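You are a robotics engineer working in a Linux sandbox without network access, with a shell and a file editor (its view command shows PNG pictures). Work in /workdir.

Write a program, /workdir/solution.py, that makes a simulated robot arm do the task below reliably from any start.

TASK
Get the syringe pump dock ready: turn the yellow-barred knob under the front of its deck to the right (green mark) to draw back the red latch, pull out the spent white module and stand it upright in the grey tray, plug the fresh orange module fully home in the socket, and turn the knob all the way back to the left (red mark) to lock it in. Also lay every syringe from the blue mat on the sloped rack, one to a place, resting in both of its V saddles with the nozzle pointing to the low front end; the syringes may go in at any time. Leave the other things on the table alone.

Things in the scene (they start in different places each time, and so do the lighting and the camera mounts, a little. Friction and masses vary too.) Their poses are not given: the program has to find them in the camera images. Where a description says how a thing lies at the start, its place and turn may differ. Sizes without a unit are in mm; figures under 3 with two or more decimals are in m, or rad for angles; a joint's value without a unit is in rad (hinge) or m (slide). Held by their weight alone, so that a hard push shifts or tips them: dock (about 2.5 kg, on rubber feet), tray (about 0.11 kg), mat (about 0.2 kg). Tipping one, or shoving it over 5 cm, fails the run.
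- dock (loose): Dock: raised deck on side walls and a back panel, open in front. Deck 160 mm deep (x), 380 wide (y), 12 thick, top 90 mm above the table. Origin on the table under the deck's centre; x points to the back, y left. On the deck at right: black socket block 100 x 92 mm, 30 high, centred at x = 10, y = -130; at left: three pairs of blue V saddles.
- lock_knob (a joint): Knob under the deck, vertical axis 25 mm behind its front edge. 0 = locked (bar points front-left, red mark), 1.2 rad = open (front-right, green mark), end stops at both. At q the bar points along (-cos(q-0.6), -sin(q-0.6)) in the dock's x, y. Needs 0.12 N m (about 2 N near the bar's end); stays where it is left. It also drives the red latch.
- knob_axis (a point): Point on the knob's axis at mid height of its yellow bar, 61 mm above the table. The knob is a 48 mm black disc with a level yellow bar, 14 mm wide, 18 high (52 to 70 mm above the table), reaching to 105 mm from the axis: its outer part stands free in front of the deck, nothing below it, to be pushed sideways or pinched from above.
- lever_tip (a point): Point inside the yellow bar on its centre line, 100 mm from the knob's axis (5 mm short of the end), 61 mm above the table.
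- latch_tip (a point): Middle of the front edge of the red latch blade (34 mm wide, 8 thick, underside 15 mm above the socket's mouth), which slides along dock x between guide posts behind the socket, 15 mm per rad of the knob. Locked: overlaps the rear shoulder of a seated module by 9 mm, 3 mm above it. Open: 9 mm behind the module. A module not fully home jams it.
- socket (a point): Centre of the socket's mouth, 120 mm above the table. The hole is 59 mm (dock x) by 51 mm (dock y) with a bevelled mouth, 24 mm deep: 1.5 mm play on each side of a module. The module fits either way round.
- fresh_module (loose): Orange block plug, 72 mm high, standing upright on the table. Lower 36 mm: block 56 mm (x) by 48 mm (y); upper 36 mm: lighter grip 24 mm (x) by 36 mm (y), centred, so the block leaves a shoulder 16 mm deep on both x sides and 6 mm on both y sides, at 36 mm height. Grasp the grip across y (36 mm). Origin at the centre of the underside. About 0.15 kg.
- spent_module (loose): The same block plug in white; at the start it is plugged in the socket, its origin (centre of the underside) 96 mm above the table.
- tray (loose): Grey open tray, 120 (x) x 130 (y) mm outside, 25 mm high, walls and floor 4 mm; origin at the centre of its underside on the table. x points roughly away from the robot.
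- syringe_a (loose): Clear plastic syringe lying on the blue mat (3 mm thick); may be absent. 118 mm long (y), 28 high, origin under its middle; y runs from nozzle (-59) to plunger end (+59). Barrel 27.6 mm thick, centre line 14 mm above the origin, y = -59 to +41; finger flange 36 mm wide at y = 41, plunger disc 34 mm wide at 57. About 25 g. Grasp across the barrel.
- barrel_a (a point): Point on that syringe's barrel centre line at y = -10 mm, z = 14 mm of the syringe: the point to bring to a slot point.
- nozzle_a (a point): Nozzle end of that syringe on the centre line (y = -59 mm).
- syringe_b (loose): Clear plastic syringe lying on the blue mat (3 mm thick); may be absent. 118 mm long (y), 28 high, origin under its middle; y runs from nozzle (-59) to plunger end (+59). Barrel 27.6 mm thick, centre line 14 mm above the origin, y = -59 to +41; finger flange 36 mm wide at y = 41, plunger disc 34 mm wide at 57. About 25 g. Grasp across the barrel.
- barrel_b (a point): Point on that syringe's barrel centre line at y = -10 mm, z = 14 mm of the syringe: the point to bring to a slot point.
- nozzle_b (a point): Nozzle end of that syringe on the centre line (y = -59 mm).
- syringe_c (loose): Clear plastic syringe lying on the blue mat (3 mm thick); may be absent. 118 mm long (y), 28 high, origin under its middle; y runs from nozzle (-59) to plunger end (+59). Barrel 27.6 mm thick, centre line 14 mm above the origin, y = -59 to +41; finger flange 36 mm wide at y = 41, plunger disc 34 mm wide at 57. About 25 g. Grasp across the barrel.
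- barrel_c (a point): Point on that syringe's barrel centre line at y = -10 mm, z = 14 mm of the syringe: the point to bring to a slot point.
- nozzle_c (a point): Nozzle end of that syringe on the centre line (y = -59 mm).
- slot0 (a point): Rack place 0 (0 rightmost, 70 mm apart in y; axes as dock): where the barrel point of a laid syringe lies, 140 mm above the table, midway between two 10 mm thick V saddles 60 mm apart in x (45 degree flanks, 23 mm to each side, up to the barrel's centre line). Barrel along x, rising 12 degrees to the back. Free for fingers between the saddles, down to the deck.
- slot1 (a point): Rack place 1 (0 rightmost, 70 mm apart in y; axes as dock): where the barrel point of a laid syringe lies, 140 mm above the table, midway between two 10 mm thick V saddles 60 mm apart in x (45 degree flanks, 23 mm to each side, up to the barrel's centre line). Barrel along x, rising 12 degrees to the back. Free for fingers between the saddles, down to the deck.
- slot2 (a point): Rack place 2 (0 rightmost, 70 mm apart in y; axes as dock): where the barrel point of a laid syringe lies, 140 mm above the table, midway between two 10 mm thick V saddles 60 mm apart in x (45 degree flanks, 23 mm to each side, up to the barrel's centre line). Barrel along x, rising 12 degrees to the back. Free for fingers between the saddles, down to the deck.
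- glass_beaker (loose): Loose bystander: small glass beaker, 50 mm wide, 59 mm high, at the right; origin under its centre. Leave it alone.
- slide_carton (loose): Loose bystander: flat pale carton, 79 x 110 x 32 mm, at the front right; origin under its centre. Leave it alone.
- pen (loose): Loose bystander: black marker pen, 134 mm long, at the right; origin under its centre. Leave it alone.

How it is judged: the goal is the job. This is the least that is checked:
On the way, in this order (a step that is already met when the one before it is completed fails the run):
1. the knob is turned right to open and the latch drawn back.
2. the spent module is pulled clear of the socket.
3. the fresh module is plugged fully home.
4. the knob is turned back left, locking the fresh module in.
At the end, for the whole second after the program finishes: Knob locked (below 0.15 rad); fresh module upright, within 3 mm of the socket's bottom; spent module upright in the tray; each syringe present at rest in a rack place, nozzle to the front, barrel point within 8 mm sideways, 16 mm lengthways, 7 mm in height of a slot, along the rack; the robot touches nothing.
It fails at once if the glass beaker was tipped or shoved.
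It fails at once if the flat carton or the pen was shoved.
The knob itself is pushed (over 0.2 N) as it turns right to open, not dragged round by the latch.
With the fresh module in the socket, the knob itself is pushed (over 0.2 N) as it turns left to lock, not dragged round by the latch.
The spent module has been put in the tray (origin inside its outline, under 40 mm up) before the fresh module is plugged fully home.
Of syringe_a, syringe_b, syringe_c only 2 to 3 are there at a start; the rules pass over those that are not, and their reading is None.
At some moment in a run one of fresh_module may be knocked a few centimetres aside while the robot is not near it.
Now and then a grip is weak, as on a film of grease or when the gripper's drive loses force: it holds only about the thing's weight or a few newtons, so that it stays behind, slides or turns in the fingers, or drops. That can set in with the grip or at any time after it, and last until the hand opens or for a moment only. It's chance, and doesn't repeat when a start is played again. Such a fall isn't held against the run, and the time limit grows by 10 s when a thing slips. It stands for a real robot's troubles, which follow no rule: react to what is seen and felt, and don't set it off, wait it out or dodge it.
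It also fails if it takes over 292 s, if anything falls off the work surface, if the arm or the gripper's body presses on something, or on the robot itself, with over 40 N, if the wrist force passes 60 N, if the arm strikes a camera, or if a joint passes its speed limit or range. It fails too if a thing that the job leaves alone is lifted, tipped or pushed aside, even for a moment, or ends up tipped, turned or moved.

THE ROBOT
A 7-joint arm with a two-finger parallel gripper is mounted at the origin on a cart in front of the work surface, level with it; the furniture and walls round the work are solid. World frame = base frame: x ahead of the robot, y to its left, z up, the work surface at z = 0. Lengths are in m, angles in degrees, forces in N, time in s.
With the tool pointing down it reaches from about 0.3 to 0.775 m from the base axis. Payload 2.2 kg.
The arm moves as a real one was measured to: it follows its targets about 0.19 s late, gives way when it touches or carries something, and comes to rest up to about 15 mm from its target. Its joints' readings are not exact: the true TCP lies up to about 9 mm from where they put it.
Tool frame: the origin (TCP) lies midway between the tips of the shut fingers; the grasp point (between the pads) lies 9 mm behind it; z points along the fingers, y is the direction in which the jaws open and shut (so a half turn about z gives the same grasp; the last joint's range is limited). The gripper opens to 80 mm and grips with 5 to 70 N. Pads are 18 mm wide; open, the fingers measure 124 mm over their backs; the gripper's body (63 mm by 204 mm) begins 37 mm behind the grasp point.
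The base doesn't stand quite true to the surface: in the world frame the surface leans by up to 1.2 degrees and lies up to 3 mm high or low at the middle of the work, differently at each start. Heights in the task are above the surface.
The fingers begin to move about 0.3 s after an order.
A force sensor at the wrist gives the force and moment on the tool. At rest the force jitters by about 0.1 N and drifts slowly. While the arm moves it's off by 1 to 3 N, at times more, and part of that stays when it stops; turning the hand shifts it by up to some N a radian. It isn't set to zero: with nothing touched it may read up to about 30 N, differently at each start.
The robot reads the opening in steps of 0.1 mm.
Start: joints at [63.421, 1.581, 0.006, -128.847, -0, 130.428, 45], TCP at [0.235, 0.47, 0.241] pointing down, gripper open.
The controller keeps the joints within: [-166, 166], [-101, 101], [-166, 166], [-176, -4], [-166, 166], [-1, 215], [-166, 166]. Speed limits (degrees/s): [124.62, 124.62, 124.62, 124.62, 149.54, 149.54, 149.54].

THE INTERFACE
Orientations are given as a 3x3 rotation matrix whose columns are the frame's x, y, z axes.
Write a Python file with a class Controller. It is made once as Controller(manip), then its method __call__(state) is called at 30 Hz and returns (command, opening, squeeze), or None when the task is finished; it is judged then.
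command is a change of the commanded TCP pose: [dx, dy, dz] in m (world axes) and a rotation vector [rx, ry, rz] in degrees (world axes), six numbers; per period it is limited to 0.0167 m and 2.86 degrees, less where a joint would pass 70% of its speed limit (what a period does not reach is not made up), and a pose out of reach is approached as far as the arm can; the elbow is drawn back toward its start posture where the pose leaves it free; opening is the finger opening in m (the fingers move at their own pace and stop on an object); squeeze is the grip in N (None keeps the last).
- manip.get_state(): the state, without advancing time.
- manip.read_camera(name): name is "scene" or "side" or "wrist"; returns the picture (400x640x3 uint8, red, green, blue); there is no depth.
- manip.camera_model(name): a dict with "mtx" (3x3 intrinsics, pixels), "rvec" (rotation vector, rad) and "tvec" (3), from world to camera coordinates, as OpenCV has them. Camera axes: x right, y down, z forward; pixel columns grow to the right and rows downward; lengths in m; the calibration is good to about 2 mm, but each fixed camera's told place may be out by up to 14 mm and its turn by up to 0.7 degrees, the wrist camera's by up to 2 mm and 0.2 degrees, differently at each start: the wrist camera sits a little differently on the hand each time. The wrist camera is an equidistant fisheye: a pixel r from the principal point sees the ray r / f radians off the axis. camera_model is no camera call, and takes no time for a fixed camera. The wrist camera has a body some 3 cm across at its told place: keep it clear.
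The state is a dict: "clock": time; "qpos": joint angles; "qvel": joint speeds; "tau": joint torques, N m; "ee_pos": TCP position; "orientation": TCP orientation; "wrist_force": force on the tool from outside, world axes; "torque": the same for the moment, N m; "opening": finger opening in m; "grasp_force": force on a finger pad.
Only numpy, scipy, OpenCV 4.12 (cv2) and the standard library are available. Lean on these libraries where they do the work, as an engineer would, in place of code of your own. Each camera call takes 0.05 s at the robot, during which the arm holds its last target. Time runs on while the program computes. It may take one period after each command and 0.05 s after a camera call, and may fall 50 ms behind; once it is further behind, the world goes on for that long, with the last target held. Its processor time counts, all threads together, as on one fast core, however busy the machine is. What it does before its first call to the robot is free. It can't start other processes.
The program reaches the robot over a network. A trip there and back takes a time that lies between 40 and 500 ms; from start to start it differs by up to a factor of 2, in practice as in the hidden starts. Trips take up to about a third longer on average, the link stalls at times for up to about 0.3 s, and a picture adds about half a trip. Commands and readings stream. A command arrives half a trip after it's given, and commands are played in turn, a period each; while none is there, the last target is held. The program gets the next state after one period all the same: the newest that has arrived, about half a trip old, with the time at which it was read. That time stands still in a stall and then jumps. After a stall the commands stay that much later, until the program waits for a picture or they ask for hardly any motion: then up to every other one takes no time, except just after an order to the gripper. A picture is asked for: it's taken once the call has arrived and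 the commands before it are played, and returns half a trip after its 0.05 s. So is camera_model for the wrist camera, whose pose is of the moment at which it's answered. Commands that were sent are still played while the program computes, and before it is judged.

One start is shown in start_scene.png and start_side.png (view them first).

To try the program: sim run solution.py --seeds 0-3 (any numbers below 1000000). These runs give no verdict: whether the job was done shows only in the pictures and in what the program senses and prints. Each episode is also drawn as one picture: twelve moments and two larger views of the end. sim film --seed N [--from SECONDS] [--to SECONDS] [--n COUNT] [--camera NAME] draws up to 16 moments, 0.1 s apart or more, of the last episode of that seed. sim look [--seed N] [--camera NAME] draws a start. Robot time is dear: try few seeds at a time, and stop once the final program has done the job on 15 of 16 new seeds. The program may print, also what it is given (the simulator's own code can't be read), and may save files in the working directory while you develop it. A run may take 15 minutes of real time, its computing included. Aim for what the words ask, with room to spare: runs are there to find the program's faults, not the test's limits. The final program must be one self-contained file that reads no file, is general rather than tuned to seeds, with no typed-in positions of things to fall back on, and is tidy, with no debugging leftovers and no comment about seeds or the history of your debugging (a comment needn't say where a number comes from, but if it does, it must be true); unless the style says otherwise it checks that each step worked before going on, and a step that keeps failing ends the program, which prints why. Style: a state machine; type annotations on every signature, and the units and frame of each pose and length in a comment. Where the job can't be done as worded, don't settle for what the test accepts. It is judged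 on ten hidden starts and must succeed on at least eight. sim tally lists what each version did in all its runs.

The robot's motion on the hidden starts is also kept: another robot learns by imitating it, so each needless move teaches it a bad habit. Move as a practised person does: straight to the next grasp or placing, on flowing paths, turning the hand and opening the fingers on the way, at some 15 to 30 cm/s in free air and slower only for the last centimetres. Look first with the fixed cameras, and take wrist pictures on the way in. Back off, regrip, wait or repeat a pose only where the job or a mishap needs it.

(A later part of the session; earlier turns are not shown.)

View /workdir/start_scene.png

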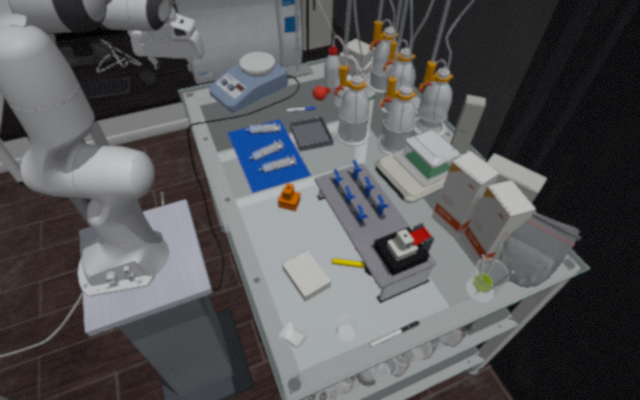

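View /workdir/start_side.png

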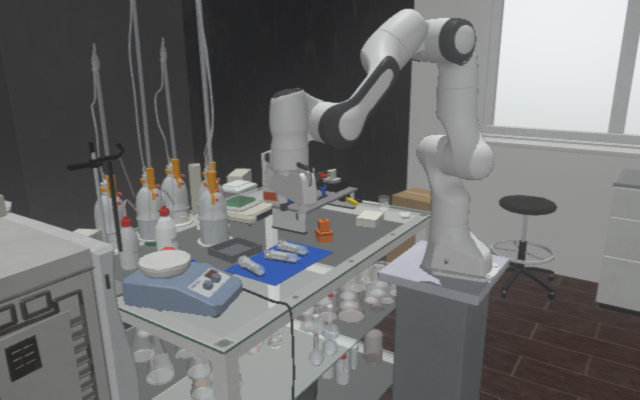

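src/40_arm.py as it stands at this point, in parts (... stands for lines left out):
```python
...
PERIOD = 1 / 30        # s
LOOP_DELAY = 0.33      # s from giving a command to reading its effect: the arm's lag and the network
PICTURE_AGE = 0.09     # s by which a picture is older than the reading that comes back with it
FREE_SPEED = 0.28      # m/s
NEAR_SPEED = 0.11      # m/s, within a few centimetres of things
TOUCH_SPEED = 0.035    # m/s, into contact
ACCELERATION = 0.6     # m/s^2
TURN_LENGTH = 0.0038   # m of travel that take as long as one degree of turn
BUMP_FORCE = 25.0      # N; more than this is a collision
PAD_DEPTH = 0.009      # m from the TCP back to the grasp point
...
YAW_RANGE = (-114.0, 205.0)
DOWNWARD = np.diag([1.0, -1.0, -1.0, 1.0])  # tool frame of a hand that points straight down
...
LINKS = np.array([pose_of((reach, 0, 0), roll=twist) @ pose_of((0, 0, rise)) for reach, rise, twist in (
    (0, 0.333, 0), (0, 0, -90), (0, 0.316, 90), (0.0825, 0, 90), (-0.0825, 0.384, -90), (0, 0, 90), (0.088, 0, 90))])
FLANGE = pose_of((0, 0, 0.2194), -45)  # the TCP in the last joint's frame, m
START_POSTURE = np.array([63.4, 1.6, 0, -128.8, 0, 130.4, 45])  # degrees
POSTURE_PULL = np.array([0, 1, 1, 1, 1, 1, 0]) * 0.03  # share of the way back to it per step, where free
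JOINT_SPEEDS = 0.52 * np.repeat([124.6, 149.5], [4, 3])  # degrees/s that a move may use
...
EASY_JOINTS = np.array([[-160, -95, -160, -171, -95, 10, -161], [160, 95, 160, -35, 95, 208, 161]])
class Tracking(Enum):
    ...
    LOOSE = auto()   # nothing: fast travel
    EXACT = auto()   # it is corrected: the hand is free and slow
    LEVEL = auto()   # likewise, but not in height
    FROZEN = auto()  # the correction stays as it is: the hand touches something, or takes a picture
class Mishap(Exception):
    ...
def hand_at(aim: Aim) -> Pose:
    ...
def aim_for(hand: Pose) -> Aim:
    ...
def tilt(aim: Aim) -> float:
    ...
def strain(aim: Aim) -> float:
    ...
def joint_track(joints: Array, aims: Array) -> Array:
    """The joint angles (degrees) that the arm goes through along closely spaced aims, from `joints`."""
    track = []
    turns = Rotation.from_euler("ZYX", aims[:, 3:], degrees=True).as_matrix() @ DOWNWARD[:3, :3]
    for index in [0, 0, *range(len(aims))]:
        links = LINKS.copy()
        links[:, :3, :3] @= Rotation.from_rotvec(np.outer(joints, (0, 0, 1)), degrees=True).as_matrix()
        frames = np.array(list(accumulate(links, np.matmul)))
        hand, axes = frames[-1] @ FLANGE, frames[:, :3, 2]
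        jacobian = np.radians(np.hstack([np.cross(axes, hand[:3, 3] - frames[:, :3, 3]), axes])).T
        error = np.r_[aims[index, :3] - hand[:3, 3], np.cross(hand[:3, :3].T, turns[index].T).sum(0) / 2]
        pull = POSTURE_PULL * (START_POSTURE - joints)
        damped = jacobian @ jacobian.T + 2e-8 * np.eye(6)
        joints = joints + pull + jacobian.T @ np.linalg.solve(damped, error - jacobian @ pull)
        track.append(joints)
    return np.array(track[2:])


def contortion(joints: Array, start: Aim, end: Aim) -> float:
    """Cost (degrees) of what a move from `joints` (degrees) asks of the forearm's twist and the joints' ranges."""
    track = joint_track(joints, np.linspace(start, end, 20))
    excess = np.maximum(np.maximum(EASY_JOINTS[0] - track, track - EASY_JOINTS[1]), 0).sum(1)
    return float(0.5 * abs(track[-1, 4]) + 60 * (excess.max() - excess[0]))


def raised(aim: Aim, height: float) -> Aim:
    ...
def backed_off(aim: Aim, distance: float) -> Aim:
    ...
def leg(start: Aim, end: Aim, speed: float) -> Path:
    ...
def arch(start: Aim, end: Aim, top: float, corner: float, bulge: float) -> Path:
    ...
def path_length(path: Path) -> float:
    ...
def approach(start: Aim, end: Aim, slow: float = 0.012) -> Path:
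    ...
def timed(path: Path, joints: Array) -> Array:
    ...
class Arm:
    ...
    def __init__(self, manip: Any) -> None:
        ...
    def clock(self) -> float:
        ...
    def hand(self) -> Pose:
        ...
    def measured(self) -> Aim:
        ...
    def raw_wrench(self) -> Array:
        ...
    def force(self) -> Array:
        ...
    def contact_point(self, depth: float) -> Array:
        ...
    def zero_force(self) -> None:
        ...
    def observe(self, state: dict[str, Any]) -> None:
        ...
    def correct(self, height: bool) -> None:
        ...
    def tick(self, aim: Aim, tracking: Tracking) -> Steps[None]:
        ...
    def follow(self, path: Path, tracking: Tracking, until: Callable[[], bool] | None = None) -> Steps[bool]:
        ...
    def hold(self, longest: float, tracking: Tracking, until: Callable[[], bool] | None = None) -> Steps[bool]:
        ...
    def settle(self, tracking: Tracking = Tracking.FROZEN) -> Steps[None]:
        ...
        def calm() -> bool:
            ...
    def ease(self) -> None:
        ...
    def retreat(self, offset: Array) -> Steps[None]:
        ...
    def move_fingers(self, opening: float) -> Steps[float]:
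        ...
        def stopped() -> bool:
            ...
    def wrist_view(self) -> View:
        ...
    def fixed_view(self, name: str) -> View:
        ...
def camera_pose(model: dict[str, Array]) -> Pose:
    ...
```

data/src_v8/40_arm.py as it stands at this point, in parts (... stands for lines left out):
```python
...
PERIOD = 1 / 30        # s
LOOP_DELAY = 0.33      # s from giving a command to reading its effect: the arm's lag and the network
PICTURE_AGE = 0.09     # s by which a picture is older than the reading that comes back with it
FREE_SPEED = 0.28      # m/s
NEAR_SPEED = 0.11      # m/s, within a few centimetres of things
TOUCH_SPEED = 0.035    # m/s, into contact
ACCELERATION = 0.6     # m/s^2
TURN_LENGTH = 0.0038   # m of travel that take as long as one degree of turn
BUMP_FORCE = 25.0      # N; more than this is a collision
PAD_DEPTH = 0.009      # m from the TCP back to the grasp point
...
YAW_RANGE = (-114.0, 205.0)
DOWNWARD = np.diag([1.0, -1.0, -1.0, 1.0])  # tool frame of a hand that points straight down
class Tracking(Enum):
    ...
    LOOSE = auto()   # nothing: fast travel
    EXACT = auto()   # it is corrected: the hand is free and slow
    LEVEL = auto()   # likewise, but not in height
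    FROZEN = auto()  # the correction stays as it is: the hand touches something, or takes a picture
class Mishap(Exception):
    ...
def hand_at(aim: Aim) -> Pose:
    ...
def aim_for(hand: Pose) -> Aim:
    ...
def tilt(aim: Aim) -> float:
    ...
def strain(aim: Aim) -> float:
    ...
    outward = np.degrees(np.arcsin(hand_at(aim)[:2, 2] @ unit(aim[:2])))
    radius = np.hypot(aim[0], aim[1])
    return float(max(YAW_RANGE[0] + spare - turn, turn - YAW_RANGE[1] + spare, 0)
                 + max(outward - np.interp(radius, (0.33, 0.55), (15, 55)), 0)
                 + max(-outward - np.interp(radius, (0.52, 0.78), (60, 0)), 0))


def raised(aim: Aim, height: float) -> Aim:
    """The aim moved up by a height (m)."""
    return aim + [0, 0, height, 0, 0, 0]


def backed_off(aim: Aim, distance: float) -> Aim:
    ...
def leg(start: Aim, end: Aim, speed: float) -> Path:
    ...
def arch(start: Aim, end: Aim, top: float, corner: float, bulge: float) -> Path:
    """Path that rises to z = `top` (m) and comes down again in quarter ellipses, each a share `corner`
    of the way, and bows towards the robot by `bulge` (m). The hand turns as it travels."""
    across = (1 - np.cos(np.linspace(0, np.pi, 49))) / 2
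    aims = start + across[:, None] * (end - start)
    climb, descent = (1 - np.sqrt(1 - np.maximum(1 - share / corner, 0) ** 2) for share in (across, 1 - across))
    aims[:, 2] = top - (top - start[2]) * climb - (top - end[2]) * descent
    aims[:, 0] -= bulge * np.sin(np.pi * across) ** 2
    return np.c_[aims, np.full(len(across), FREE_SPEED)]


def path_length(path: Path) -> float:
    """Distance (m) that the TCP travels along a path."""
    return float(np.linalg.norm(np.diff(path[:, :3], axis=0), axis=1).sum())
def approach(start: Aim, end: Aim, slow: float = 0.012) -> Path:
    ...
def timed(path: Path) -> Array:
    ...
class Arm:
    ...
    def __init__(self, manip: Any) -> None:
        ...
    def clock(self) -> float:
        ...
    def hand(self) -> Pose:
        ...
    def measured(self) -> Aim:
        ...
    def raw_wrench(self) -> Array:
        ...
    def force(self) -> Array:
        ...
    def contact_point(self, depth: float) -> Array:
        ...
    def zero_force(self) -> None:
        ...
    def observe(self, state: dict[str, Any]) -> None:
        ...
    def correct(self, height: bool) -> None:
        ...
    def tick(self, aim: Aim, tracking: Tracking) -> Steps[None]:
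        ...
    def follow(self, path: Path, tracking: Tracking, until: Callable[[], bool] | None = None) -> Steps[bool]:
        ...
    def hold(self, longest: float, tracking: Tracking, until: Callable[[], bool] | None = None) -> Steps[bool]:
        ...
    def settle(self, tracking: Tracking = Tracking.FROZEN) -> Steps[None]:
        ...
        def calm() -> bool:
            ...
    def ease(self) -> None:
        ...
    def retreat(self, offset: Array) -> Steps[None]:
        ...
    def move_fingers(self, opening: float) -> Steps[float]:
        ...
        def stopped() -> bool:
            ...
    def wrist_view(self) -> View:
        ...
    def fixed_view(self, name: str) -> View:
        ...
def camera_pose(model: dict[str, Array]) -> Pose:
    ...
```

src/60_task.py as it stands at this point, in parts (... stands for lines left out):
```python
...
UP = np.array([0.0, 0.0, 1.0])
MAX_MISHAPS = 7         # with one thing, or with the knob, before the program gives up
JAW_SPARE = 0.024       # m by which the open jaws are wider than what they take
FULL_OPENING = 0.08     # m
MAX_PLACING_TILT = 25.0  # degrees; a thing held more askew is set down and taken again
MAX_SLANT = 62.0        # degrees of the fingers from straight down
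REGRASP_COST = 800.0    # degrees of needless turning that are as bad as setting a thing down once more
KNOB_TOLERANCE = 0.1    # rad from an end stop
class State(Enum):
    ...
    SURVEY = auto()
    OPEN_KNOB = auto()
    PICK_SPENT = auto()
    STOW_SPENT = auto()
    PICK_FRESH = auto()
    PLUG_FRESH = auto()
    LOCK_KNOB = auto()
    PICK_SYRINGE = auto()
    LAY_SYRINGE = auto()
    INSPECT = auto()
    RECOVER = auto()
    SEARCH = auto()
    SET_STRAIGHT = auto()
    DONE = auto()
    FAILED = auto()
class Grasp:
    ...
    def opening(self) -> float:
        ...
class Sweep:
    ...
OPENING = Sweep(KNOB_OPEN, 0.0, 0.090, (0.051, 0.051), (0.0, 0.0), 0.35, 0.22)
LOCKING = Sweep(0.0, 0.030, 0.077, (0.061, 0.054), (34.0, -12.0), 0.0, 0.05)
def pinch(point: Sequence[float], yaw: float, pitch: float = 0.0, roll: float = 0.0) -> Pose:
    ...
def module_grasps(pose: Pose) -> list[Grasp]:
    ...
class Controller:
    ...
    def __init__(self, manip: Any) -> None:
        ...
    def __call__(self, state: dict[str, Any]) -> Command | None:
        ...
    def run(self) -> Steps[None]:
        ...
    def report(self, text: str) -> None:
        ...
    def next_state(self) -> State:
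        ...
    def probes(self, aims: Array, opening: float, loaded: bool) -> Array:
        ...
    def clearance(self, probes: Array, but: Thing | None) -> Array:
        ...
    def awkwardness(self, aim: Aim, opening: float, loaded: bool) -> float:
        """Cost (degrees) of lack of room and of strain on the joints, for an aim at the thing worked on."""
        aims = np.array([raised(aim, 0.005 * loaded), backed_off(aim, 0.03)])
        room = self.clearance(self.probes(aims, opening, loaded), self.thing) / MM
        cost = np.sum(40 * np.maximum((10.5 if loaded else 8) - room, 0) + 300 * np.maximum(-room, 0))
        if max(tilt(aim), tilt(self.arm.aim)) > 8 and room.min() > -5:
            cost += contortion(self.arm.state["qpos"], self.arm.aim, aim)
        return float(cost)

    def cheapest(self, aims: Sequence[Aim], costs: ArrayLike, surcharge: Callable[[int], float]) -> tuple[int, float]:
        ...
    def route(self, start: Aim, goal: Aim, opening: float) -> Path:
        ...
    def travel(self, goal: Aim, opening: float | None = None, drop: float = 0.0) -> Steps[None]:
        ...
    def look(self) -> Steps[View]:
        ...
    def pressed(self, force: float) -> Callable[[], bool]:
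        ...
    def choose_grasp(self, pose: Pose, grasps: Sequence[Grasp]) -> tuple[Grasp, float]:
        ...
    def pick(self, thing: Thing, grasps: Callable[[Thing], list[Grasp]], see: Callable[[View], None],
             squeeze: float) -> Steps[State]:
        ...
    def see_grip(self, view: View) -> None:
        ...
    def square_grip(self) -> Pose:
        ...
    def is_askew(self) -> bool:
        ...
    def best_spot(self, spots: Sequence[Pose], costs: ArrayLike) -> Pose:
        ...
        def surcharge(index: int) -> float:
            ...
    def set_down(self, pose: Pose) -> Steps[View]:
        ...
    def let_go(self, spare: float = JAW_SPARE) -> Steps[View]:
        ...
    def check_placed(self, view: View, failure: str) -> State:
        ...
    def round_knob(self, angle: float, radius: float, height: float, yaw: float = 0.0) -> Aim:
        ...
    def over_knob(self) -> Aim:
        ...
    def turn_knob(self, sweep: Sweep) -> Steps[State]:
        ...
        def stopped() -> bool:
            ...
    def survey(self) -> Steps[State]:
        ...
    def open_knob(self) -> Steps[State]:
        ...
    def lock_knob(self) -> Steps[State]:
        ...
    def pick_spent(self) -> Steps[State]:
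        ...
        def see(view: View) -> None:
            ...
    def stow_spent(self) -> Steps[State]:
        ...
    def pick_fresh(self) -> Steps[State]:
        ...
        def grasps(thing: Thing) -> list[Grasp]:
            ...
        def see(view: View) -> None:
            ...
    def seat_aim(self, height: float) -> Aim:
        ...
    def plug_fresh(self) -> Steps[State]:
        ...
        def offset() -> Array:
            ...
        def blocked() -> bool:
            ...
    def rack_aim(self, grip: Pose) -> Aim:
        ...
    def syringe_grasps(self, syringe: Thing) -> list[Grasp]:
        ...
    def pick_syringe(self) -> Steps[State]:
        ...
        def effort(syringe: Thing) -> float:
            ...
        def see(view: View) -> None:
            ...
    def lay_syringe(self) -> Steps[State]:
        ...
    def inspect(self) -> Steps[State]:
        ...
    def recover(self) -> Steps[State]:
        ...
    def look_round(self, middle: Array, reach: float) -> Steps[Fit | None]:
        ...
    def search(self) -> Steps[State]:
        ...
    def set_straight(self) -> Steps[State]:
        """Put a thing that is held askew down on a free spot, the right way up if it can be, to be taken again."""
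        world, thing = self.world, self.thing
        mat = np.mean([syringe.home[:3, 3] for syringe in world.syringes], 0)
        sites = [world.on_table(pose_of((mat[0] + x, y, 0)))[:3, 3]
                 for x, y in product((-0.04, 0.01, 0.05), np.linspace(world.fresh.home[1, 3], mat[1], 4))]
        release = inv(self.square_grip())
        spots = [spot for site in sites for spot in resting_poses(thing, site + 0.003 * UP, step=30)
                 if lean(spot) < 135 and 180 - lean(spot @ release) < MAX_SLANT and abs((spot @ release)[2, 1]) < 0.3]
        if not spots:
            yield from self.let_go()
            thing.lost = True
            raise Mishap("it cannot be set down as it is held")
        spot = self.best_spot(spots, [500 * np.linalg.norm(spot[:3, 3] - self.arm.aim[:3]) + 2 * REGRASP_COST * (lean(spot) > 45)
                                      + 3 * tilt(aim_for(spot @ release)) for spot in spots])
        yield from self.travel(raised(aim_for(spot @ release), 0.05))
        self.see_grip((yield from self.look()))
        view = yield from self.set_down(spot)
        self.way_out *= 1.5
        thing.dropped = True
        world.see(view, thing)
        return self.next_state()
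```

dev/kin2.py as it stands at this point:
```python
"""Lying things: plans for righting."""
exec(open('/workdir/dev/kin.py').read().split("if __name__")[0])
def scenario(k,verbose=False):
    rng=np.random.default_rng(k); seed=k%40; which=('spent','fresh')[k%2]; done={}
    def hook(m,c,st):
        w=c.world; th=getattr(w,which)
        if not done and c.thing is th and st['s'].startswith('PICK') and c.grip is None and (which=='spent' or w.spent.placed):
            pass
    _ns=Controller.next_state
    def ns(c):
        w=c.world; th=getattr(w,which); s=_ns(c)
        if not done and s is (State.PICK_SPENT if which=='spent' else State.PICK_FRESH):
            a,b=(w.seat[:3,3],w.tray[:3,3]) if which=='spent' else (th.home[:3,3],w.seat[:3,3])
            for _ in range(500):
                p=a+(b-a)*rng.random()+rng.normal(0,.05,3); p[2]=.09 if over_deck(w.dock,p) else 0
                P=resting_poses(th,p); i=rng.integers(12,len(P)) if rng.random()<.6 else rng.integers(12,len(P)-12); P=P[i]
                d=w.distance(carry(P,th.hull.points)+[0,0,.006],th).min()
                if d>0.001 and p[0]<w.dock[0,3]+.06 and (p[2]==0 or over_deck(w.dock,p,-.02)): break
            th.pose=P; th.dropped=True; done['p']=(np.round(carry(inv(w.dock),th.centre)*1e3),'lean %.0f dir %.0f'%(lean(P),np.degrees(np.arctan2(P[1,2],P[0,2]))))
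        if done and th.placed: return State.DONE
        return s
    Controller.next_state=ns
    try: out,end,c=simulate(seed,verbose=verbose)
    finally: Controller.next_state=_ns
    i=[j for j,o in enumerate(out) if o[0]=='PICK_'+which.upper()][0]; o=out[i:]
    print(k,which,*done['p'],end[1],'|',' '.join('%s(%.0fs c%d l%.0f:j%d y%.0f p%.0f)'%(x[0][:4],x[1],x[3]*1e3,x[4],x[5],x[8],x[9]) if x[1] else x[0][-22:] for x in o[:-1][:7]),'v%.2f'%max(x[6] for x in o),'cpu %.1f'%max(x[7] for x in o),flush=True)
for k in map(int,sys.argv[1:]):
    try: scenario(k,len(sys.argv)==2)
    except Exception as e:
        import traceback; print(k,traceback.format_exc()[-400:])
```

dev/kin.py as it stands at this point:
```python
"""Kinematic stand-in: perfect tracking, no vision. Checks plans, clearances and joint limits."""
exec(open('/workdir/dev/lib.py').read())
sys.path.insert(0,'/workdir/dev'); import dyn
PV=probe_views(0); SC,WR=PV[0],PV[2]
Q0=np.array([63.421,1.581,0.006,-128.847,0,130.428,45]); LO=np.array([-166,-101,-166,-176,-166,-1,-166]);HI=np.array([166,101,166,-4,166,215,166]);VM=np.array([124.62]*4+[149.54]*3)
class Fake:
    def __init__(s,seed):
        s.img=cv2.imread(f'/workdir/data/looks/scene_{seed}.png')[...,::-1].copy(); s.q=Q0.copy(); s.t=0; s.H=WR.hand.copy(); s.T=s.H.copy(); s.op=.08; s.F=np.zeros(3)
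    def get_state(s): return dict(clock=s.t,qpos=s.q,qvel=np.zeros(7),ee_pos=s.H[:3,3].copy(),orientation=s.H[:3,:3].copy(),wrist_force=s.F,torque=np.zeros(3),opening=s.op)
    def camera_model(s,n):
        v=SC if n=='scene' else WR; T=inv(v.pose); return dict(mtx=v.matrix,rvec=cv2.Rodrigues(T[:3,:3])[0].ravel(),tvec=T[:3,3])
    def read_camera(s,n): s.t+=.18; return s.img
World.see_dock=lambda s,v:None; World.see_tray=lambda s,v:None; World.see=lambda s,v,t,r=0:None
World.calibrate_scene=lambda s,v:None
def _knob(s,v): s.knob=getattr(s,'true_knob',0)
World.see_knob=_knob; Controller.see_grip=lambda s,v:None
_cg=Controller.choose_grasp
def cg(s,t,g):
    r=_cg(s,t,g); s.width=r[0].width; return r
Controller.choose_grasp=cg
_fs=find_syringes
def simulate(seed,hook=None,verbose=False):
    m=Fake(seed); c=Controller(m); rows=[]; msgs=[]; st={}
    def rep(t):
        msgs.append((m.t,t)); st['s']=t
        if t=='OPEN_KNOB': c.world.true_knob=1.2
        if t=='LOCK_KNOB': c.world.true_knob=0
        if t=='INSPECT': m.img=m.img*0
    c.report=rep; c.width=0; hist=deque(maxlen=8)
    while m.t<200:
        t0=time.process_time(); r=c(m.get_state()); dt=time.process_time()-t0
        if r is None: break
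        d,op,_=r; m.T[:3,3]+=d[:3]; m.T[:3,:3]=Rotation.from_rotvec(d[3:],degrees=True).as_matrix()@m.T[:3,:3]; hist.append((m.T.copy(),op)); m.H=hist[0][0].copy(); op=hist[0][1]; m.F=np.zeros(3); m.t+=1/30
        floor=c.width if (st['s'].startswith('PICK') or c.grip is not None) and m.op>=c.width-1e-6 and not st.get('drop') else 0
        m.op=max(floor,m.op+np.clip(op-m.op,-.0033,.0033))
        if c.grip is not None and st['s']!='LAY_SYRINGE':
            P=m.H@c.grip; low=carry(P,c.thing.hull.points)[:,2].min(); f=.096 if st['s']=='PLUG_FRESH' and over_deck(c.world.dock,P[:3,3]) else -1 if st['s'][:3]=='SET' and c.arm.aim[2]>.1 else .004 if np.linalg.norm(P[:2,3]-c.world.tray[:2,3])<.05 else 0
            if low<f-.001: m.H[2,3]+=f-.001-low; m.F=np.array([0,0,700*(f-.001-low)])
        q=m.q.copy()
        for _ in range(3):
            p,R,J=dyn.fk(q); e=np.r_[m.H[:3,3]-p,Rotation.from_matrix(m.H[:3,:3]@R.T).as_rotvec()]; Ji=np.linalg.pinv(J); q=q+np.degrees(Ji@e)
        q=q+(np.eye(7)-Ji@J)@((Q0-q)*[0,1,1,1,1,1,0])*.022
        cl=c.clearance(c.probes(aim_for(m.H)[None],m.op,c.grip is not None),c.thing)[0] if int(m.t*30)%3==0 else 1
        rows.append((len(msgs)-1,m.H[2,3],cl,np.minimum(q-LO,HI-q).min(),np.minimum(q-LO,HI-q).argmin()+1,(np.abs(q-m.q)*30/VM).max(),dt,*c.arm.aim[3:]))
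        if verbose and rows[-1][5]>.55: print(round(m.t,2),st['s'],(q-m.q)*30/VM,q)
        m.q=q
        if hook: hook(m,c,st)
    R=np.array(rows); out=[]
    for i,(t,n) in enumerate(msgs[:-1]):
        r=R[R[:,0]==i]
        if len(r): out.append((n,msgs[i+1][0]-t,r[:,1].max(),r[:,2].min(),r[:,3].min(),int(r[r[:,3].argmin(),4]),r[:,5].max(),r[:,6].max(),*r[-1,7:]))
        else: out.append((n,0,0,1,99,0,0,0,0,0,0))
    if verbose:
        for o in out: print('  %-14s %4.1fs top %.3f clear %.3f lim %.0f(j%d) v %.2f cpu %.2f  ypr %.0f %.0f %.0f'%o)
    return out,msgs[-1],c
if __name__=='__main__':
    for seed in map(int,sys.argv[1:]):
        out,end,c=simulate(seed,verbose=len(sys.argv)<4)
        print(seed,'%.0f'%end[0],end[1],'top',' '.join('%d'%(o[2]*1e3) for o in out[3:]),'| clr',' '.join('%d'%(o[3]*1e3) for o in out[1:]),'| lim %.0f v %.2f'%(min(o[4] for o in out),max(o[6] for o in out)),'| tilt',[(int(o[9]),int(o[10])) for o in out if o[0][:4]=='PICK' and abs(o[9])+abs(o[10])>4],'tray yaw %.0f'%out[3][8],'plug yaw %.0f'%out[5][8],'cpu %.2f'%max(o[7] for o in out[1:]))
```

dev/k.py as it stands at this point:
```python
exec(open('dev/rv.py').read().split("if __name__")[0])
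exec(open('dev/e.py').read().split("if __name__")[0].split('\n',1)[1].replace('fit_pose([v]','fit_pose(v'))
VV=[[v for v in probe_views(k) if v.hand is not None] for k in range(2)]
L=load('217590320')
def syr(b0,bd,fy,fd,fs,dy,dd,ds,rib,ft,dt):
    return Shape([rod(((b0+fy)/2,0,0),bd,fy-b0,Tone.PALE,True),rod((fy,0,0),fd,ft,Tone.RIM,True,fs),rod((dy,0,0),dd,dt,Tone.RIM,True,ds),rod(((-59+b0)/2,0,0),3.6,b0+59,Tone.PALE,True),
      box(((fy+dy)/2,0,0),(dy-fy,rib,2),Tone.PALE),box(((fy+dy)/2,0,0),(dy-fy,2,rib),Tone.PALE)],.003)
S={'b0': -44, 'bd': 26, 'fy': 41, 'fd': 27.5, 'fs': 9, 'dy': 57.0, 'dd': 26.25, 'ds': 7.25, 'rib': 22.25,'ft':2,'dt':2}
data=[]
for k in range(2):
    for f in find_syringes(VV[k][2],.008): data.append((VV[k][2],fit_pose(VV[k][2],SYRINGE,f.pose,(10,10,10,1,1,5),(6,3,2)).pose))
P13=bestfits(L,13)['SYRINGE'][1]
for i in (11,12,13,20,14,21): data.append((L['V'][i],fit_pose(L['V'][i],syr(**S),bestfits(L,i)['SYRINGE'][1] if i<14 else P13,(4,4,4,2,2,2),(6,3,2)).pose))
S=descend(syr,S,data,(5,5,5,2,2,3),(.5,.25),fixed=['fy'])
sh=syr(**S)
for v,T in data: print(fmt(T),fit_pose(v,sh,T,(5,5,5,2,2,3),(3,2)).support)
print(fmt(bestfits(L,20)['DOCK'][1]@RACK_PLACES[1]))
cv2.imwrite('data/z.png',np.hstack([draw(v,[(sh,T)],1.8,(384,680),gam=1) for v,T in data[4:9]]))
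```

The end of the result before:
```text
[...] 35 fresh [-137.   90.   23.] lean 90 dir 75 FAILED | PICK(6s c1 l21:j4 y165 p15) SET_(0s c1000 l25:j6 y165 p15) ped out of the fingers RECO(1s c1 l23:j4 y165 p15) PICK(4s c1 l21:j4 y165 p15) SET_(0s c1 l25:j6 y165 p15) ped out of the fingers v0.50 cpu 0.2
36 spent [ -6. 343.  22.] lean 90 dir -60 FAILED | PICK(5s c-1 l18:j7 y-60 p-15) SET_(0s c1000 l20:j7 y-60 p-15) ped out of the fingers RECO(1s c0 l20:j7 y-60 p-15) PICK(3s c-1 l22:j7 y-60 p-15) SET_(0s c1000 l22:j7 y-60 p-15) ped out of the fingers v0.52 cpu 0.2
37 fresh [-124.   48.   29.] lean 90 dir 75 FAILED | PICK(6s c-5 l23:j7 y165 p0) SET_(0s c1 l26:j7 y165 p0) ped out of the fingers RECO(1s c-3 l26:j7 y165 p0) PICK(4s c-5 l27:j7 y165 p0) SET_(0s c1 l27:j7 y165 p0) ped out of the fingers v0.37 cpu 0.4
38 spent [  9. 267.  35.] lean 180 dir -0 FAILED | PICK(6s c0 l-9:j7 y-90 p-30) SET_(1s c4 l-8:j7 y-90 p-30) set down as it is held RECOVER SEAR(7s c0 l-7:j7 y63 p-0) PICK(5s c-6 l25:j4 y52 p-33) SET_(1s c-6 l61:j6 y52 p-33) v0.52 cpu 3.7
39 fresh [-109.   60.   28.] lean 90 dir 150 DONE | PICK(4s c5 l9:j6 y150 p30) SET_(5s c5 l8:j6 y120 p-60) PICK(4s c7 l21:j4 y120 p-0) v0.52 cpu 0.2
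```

```bash
cd /workdir && python3 - <<'E'
exec(open('dev/edit.py').read())
sub('src/40_arm.py',[
(("def contortion(","def raised"),'''def contortion(aim: Aim) -> float:
    """Cost (degrees) of what tilting the hand from straight down into an aim asks of the joints."""
    bearing = np.degrees(np.arctan2(aim[1], aim[0]))
    joints = np.array([bearing, 20, 0, -130, 0, 150, 45 + bearing - aim[3]])
    track = joint_track(joints, np.linspace(raised(aim, 0.06) * [1, 1, 1, 1, 0, 0], aim, 14))
    excess = np.maximum(np.maximum(EASY_JOINTS[0] - track, track - EASY_JOINTS[1]), 0).sum(1)
    return float(0.5 * np.abs(track[:, 4]).max() + 60 * excess.max())


'''),
("for index in [0, 0, *range(len(aims))]:","for index in [0, 0, *range(len(aims))]:  # the first steps only bring the arm on to the path"),
("""    aims[:, 0] -= bulge * np.sin(np.pi * across) ** 2
""","""    aims[:, 0] -= bulge * np.sin(np.pi * across) ** 2
    first, last = (0.3 * np.clip(tilt(aim) / 8 - 2, 0.01, 1) for aim in (start, end))
    if max(first, last) > 0.1 and abs(end[3] - start[3]) > 25:
        # A hand that is turned while it is tilted can wind up the wrist, so it does one after the other.
        aims[:, 3] = np.interp(across, (first, 1 - last), (start[3], end[3]))
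        aims[:, 4:] = np.outer(np.maximum(1 - across / 0.3, 0), start[4:]) + np.outer(np.maximum(1 - (1 - across) / 0.3, 0), end[4:])
"""),
])
sub('src/60_task.py',[
("""        if max(tilt(aim), tilt(self.arm.aim)) > 8 and room.min() > -5:
            cost += contortion(self.arm.state["qpos"], self.arm.aim, aim)
""","""        if tilt(aim) > 8:
            cost += contortion(aim) if room.min() > -8 else 1e4
"""),
("""        spots = [spot for site in sites for spot in resting_poses(thing, site + 0.003 * UP, step=30)
                 if lean(spot) < 135 and""","""        spots = [spot for site in sites for spot in resting_poses(thing, site + 0.003 * UP, step=30)]
        spots += [] if thing.shape is SYRINGE else [spot @ pose_of(yaw=180) for spot in spots]
        spots = [spot for spot in spots
                 if lean(spot) < 135 and"""),
])
sub('dev/kin.py',[("r=_cg(s,t,g); s.width=r[0].width; return r","r=_cg(s,t,g)\n    if s.grip is None: s.width=r[0].width\n    return r")])
E
python3 - <<'E'
exec(open('/workdir/dev/rv.py').read().split("if __name__")[0])
T=load('219231471')['T']
for a,b in ((13.5,17.5),(22,26),(114,118)):
    R=T[(T[:,0]>a)&(T[:,0]<b)]; t0=time.process_time(); tr=joint_track(R[0,25:32],R[:,7:13]); print(len(R),time.process_time()-t0)
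    for i in range(0,len(R),24): print(np.round(R[i,25:32]),np.round(tr[i]))
    print(contortion(R[-1,7:13]))
E
export OMP_NUM_THREADS=1 OPENBLAS_NUM_THREADS=1; for i in 0 1 2 3; do python3 dev/kin2.py $(seq $((i*10)) $((i*10+9))) > data/k$i.txt 2>&1 & done; wait; cat data/k?.txt | cut -c1-300
```

```text
96 0.013766781999999811
[   2.    6.   -5. -123.    2.  131.   40.] [   2.    6.   -5. -123.    2.  131.   40.]
[   2.    1.   -2. -134.  -13.  137.   40.] [   3.    1.   -3. -134.  -13.  137.   40.]
[  -4.    1.    1. -156.  -74.  163.   76.] [  -3.    1.    1. -156.  -74.  163.   76.]
[  -4.    9.    1. -152.  -90.  164.   91.] [  -2.    9.   -0. -152.  -90.  164.   91.]
20.167118857612653
112 0.014649562000000005
[  -8.   22.    4. -144. -107.  163.  107.] [  -8.   22.    4. -144. -107.  163.  107.]
[  -9.   19.    5. -144. -100.  164.   99.] [ -10.   19.    5. -145. -100.  163.   99.]
[ -14.    2.    6. -153.  -49.  170.   24.] [ -13.    2.    5. -153.  -49.  170.   24.]
[ -16.    3.    8. -150.   -9.  170.  -59.] [ -15.    3.    6. -150.   -9.  170.  -59.]
[ -27.   11.   16. -140.    2.  169. -118.] [ -25.   10.   14. -140.    4.  169. -119.]
5.327341301616775
109 0.014950514999999998
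[  -4.   12.   -1. -128.   -0.  153.   47.] [  -4.   12.   -1. -128.   -0.  153.   47.]
[  -2.   12.    3. -126.   -0.  138.   45.] [  -1.   12.    3. -126.    0.  138.   44.]
[  11.   21.   10. -116.   -3.  112.   44.] [  12.   21.    9. -116.   -3.  112.   44.]
[  21.   39.    9. -103.   -5.  105.   46.] [  23.   39.    7. -103.   -4.  105.   45.]
[  24.   40.    6. -103.   -5.  106.   46.] [  26.   40.    3. -103.   -3.  107.   45.]
0.3565678954636406
0 spent [ 21. 255.  23.] lean 90 dir 15 DONE | PICK(6s c-3 l33:j7 y195 p0) SET_(5s c-5 l32:j7 y120 p-0) PICK(3s c8 l51:j4 y120 p-30) SET_(5s c2 l31:j4 y120 p60) PICK(6s c4 l21:j4 y30 p0) v0.55 cpu 0.7
1 fresh [-103.   88.   27.] lean 90 dir 120 DONE | PICK(9s c3 l14:j4 y30 p-60) SET_(7s c0 l10:j4 y0 p30) PICK(6s c6 l16:j4 y90 p30) SET_(6s c-5 l14:j4 y90 p-60) PICK(6s c-5 l14:j4 y-0 p0) v0.57 cpu 0.5
2 spent [ 29. 251.  34.] lean 180 dir 60 DONE | PICK(6s c-5 l-37:j7 y-30 p-60) SET_(8s c-5 l-37:j7 y90 p30) PICK(3s c4 l35:j4 y90 p0) SET_(6s c2 l24:j7 y-90 p-0) PICK(6s c4 l21:j7 y90 p30) SET_(7s c-3 l25:j4 y180 p-60) PICK(4s c0 l25:j4 y180 p-0) v0.53 cpu 2.2
3 fresh [-241.  103.   28.] lean 90 dir -75 DONE | PICK(6s c10 l17:j4 y105 p-45) SET_(6s c5 l12:j4 y90 p45) PICK(4s c9 l20:j4 y90 p0) v0.53 cpu 0.2
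4 spent [ 61. 246.  27.] lean 90 dir -90 DONE | PICK(5s c0 l42:j4 y90 p-15) SET_(6s c-6 l30:j4 y-60 p-15) PICK(6s c-1 l28:j7 y120 p30) SET_(6s c2 l39:j4 y90 p-60) PICK(4s c18 l45:j4 y90 p0) v0.52 cpu 2.6
5 fresh [-102.   21.   28.] lean 90 dir -90 DONE | PICK(6s c-4 l11:j7 y180 p0) SET_(4s c-2 l13:j7 y150 p0) PICK(6s c13 l12:j4 y60 p-45) SET_(7s c5 l14:j4 y120 p45) PICK(4s c4 l20:j4 y120 p0) v0.59 cpu 0.3
6 spent [ 16. 251.  36.] lean 180 dir 30 DONE | PICK(5s c-5 l27:j6 y30 p-30) SET_(6s c-21 l27:j6 y60 p60) PICK(4s c-12 l23:j4 y60 p0) SET_(5s c4 l23:j4 y-60 p-0) PICK(6s c8 l19:j4 y120 p30) SET_(6s c4 l19:j4 y90 p-60) PICK(6s c-1 l20:j4 y0 p-0) v0.58 cpu 1.9
7 fresh [-84. -39.  24.] lean 90 dir -0 DONE | PICK(8s c4 l16:j4 y0 p-30) SET_(7s c4 l15:j4 y90 p-30) PICK(5s c10 l10:j4 y90 p45) SET_(6s c4 l9:j4 y90 p-45) PICK(5s c10 l10:j4 y-0 p0) v0.56 cpu 0.8
8 spent [ 15. 288.  24.] lean 90 dir 45 DONE | PICK(7s c0 l-1:j7 y-45 p-30) SET_(8s c4 l3:j7 y180 p-30) PICK(6s c3 l13:j4 y90 p-45) SET_(5s c5 l9:j4 y90 p45) PICK(5s c12 l9:j4 y180 p0) v0.54 cpu 4.3
9 fresh [-104.  -33.   28.] lean 90 dir 90 DONE | PICK(9s c9 l16:j6 y0 p-30) SET_(6s c3 l7:j6 y30 p-30) PICK(6s c18 l8:j6 y120 p45) SET_(6s c3 l23:j4 y120 p-45) PICK(4s c9 l20:j4 y120 p0) v0.58 cpu 0.6
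10 spent [ 85. 302.  25.] lean 90 dir 90 DONE | PICK(7s c0 l25:j6 y-0 p-30) SET_(8s c2 l25:j6 y180 p-30) PICK(6s c0 l19:j4 y90 p-45) SET_(6s c2 l17:j4 y90 p45) PICK(4s c7 l17:j4 y90 p-0) v0.53 cpu 4.0
11 fresh [-129.  129.   37.] lean 180 dir 15 DONE | PICK(7s c9 l19:j4 y15 p-30) SET_(7s c-21 l23:j4 y90 p60) PICK(7s c-12 l20:j4 y0 p0) SET_(4s c5 l21:j4 y-30 p0) PICK(6s c10 l17:j4 y60 p-45) SET_(6s c5 l18:j4 y90 p45) PICK(5s c16 l20:j4 y0 p0) v0.58 cpu 2.1
12 spent [-68. 220.  27.] lean 90 dir -165 DONE | PICK(8s c0 l21:j4 y105 p30) SET_(6s c3 l28:j4 y60 p30) PICK(6s c6 l-34:j7 y-30 p-30) SET_(8s c3 l-33:j7 y120 p60) PICK(4s c18 l27:j4 y120 p0) v0.55 cpu 2.2
13 fresh [-171.  -70.   24.] lean 90 dir -105 DONE | PICK(7s c10 l19:j7 y165 p0) SET_(4s c3 l21:j7 y150 p0) PICK(5s c15 l24:j4 y60 p-45) SET_(6s c3 l21:j4 y60 p45) PICK(5s c28 l18:j4 y-30 p-0) v0.55 cpu 0.2
14 spent [-26. 241.  28.] lean 90 dir 120 DONE | PICK(6s c0 l24:j4 y120 p30) SET_(7s c4 l18:j4 y90 p-60) PICK(4s c17 l13:j4 y90 p-0) v0.52 cpu 0.4
15 fresh [-119.  181.   27.] lean 90 dir -90 DONE | PICK(8s c10 l25:j4 y0 p-15) SET_(4s c3 l7:j4 y0 p-15) PICK(6s c18 l6:j4 y-90 p45) SET_(8s c3 l14:j4 y60 p-45) PICK(4s c40 l13:j4 y60 p-0) v0.57 cpu 0.3
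16 spent [ 33. 251.  29.] lean 90 dir -30 DONE | PICK(8s c0 l-8:j7 y-120 p-0) SET_(4s c4 l-8:j7 y-90 p-0) PICK(5s c9 l6:j7 y-0 p30) SET_(7s c5 l30:j4 y90 p-60) PICK(4s c3 l29:j4 y90 p-0) v0.52 cpu 0.3
17 fresh [-142.  -16.   28.] lean 90 dir -15 DONE | PICK(4s c10 l21:j7 y165 p0) SET_(4s c4 l14:j4 y180 p0) PICK(4s c7 l14:j4 y180 p-30) SET_(7s c4 l17:j4 y120 p60) PICK(4s c18 l17:j4 y120 p0) v0.56 cpu 0.4
18 spent [ 51. 281.  26.] lean 90 dir 90 DONE | PICK(5s c0 l49:j4 y90 p-15) SET_(5s c-3 l22:j4 y90 p-15) PICK(4s c8 l20:j4 y90 p30) SET_(5s c7 l26:j4 y90 p-60) PICK(6s c16 l28:j4 y0 p-0) v0.59 cpu 1.0
19 fresh [-219.   22.   37.] lean 180 dir -75 DONE | PICK(5s c8 l26:j4 y105 p-45) SET_(8s c5 l19:j4 y-90 p45) PICK(7s c1 l22:j4 y90 p30) SET_(5s c5 l22:j4 y90 p-60) PICK(6s c10 l22:j4 y-0 p0) v0.55 cpu 1.9
20 spent [ 17. 254.  23.] lean 90 dir 15 DONE | PICK(5s c-6 l13:j6 y15 p-30) SET_(6s c-5 l13:j6 y60 p-30) PICK(4s c-1 l16:j6 y60 p30) SET_(6s c2 l41:j4 y90 p-60) PICK(6s c17 l39:j4 y180 p0) v0.52 cpu 1.8
21 fresh [-128.   25.   37.] lean 180 dir 60 DONE | PICK(5s c9 l8:j6 y150 p30) SET_(7s c5 l9:j6 y90 p-60) PICK(5s c13 l19:j4 y90 p30) SET_(5s c5 l19:j4 y90 p-60) PICK(4s c26 l19:j4 y90 p0) v0.54 cpu 0.5
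22 spent [ 38. 315.  35.] lean 180 dir -15 DONE | PICK(6s c0 l19:j4 y-15 p-45) SET_(8s c-4 l21:j4 y120 p45) PICK(5s c0 l15:j4 y120 p-30) SET_(6s c3 l15:j4 y120 p60) PICK(6s c18 l5:j7 y210 p-0) v0.76 cpu 2.1
23 fresh [-128.   84.   27.] lean 90 dir 120 PICK_FRESH | PICK(9s c9 l24:j4 y30 p-45) SET_(8s c4 l27:j4 y-90 p45) PICK(5s c11 l20:j4 y0 p-0) SET_(4s c4 l20:j4 y0 p0) PICK(3s c19 l20:j4 y0 p0) SET_(4s c4 l20:j4 y-0 p0) PICK(3s c19 l20:j4 y-0 p0) v0.55 cpu 3.3
24 spent [-100.  343.   23.] lean 90 dir 60 DONE | PICK(5s c0 l34:j4 y60 p-0) SET_(4s c3 l43:j4 y90 p-0) PICK(3s c5 l44:j4 y90 p30) SET_(6s c3 l41:j4 y120 p-60) PICK(5s c16 l40:j7 y210 p0) v0.52 cpu 0.2
25 fresh [-113.   47.   25.] lean 90 dir 75 DONE | PICK(6s c-4 l18:j4 y165 p15) SET_(4s c-4 l5:j4 y180 p15) PICK(6s c16 l4:j4 y90 p45) SET_(5s c5 l12:j4 y90 p-45) PICK(5s c11 l12:j4 y0 p0) v0.65 cpu 0.3
26 spent [-125.  213.   26.] lean 90 dir -15 DONE | PICK(6s c-3 l31:j4 y165 p0) SET_(4s c-2 l22:j4 y120 p0) PICK(3s c2 l22:j4 y120 p-30) SET_(6s c3 l20:j4 y120 p60) PICK(4s c18 l19:j4 y120 p0) v0.52 cpu 1.4
27 fresh [-206.  144.   23.] lean 90 dir -45 DONE | PICK(5s c10 l9:j4 y135 p0) SET_(5s c2 l10:j4 y210 p0) PICK(6s c4 l18:j4 y30 p30) SET_(7s c2 l29:j4 y90 p-60) PICK(6s c17 l37:j4 y0 p-0) v0.53 cpu 0.7
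28 spent [-38. 317.  35.] lean 180 dir -60 DONE | PICK(5s c0 l23:j6 y30 p-30) SET_(7s c-16 l21:j4 y-90 p60) PICK(8s c-8 l13:j4 y90 p45) SET_(5s c4 l13:j4 y90 p-45) PICK(4s c18 l14:j4 y90 p-0) v0.55 cpu 1.8
29 fresh [-164.  153.   36.] lean 180 dir 15 DONE | PICK(5s c7 l29:j4 y105 p45) SET_(5s c5 l19:j4 y90 p-45) PICK(5s c19 l14:j4 y90 p30) SET_(5s c5 l14:j4 y90 p-60) PICK(4s c35 l14:j4 y90 p0) v0.53 cpu 0.4
30 spent [  9. 252.  22.] lean 90 dir 90 DONE | PICK(8s c-4 l38:j4 y180 p0) SET_(5s c-6 l21:j4 y90 p0) PICK(5s c0 l22:j4 y180 p-30) SET_(7s c0 l21:j4 y120 p60) PICK(6s c13 l10:j7 y210 p0) v0.55 cpu 2.2
31 fresh [-98.  32.  28.] lean 90 dir -105 DONE | PICK(6s c-5 l19:j7 y165 p15) SET_(4s c-5 l10:j4 y180 p15) PICK(5s c8 l9:j4 y90 p-45) SET_(5s c5 l18:j4 y90 p45) PICK(4s c12 l18:j4 y90 p0) v0.54 cpu 0.3
32 spent [ 25. 429.  27.] lean 90 dir -90 DONE | PICK(7s c-1 l21:j4 y0 p-15) SET_(5s c-1 l28:j4 y90 p-15) PICK(5s c7 l28:j4 y-0 p30) SET_(7s c2 l33:j4 y120 p-60) PICK(4s c18 l33:j4 y120 p0) v0.52 cpu 2.7
33 fresh [-96.  31.  27.] lean 90 dir -135 DONE | PICK(5s c-5 l38:j4 y45 p0) SET_(4s c-4 l27:j4 y30 p0) PICK(4s c12 l8:j6 y30 p-30) SET_(6s c3 l8:j6 y60 p60) PICK(4s c11 l15:j4 y60 p0) v0.55 cpu 0.3
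34 spent [ 16. 268.  25.] lean 90 dir -15 DONE | PICK(6s c-4 l21:j4 y165 p0) SET_(4s c-4 l27:j4 y150 p0) PICK(4s c1 l27:j4 y150 p-30) SET_(5s c6 l27:j4 y150 p60) PICK(6s c17 l24:j4 y60 p0) v0.54 cpu 0.7
35 fresh [-137.   90.   23.] lean 90 dir 75 DONE | PICK(6s c1 l21:j4 y165 p15) SET_(4s c1 l19:j4 y180 p15) PICK(5s c6 l18:j4 y90 p45) SET_(5s c3 l23:j4 y90 p-45) PICK(5s c14 l18:j4 y0 p0) v0.54 cpu 0.3
36 spent [ -6. 343.  22.] lean 90 dir -60 DONE | PICK(5s c-1 l18:j7 y-60 p-15) SET_(4s c0 l12:j7 y-60 p-15) PICK(6s c5 l13:j7 y120 p-30) SET_(5s c2 l32:j4 y120 p60) PICK(6s c8 l8:j7 y210 p-0) v0.52 cpu 0.2
37 fresh [-124.   48.   29.] lean 90 dir 75 DONE | PICK(6s c-5 l23:j7 y165 p0) SET_(4s c-4 l26:j7 y180 p0) PICK(5s c10 l28:j4 y90 p30) SET_(6s c5 l19:j4 y60 p-60) PICK(4s c10 l18:j4 y60 p-0) v0.54 cpu 0.4
38 spent [  9. 267.  35.] lean 180 dir -0 DONE | PICK(6s c0 l48:j4 y90 p30) SET_(8s c1 l3:j6 y0 p-60) PICK(5s c1 l3:j6 y0 p30) SET_(7s c2 l36:j4 y90 p-60) PICK(4s c18 l35:j4 y90 p0) v0.58 cpu 1.5
39 fresh [-109.   60.   28.] lean 90 dir 150 DONE | PICK(5s c6 l9:j6 y150 p30) SET_(6s c5 l8:j6 y120 p-60) PICK(4s c7 l21:j4 y120 p-0) v0.54 cpu 0.3
```

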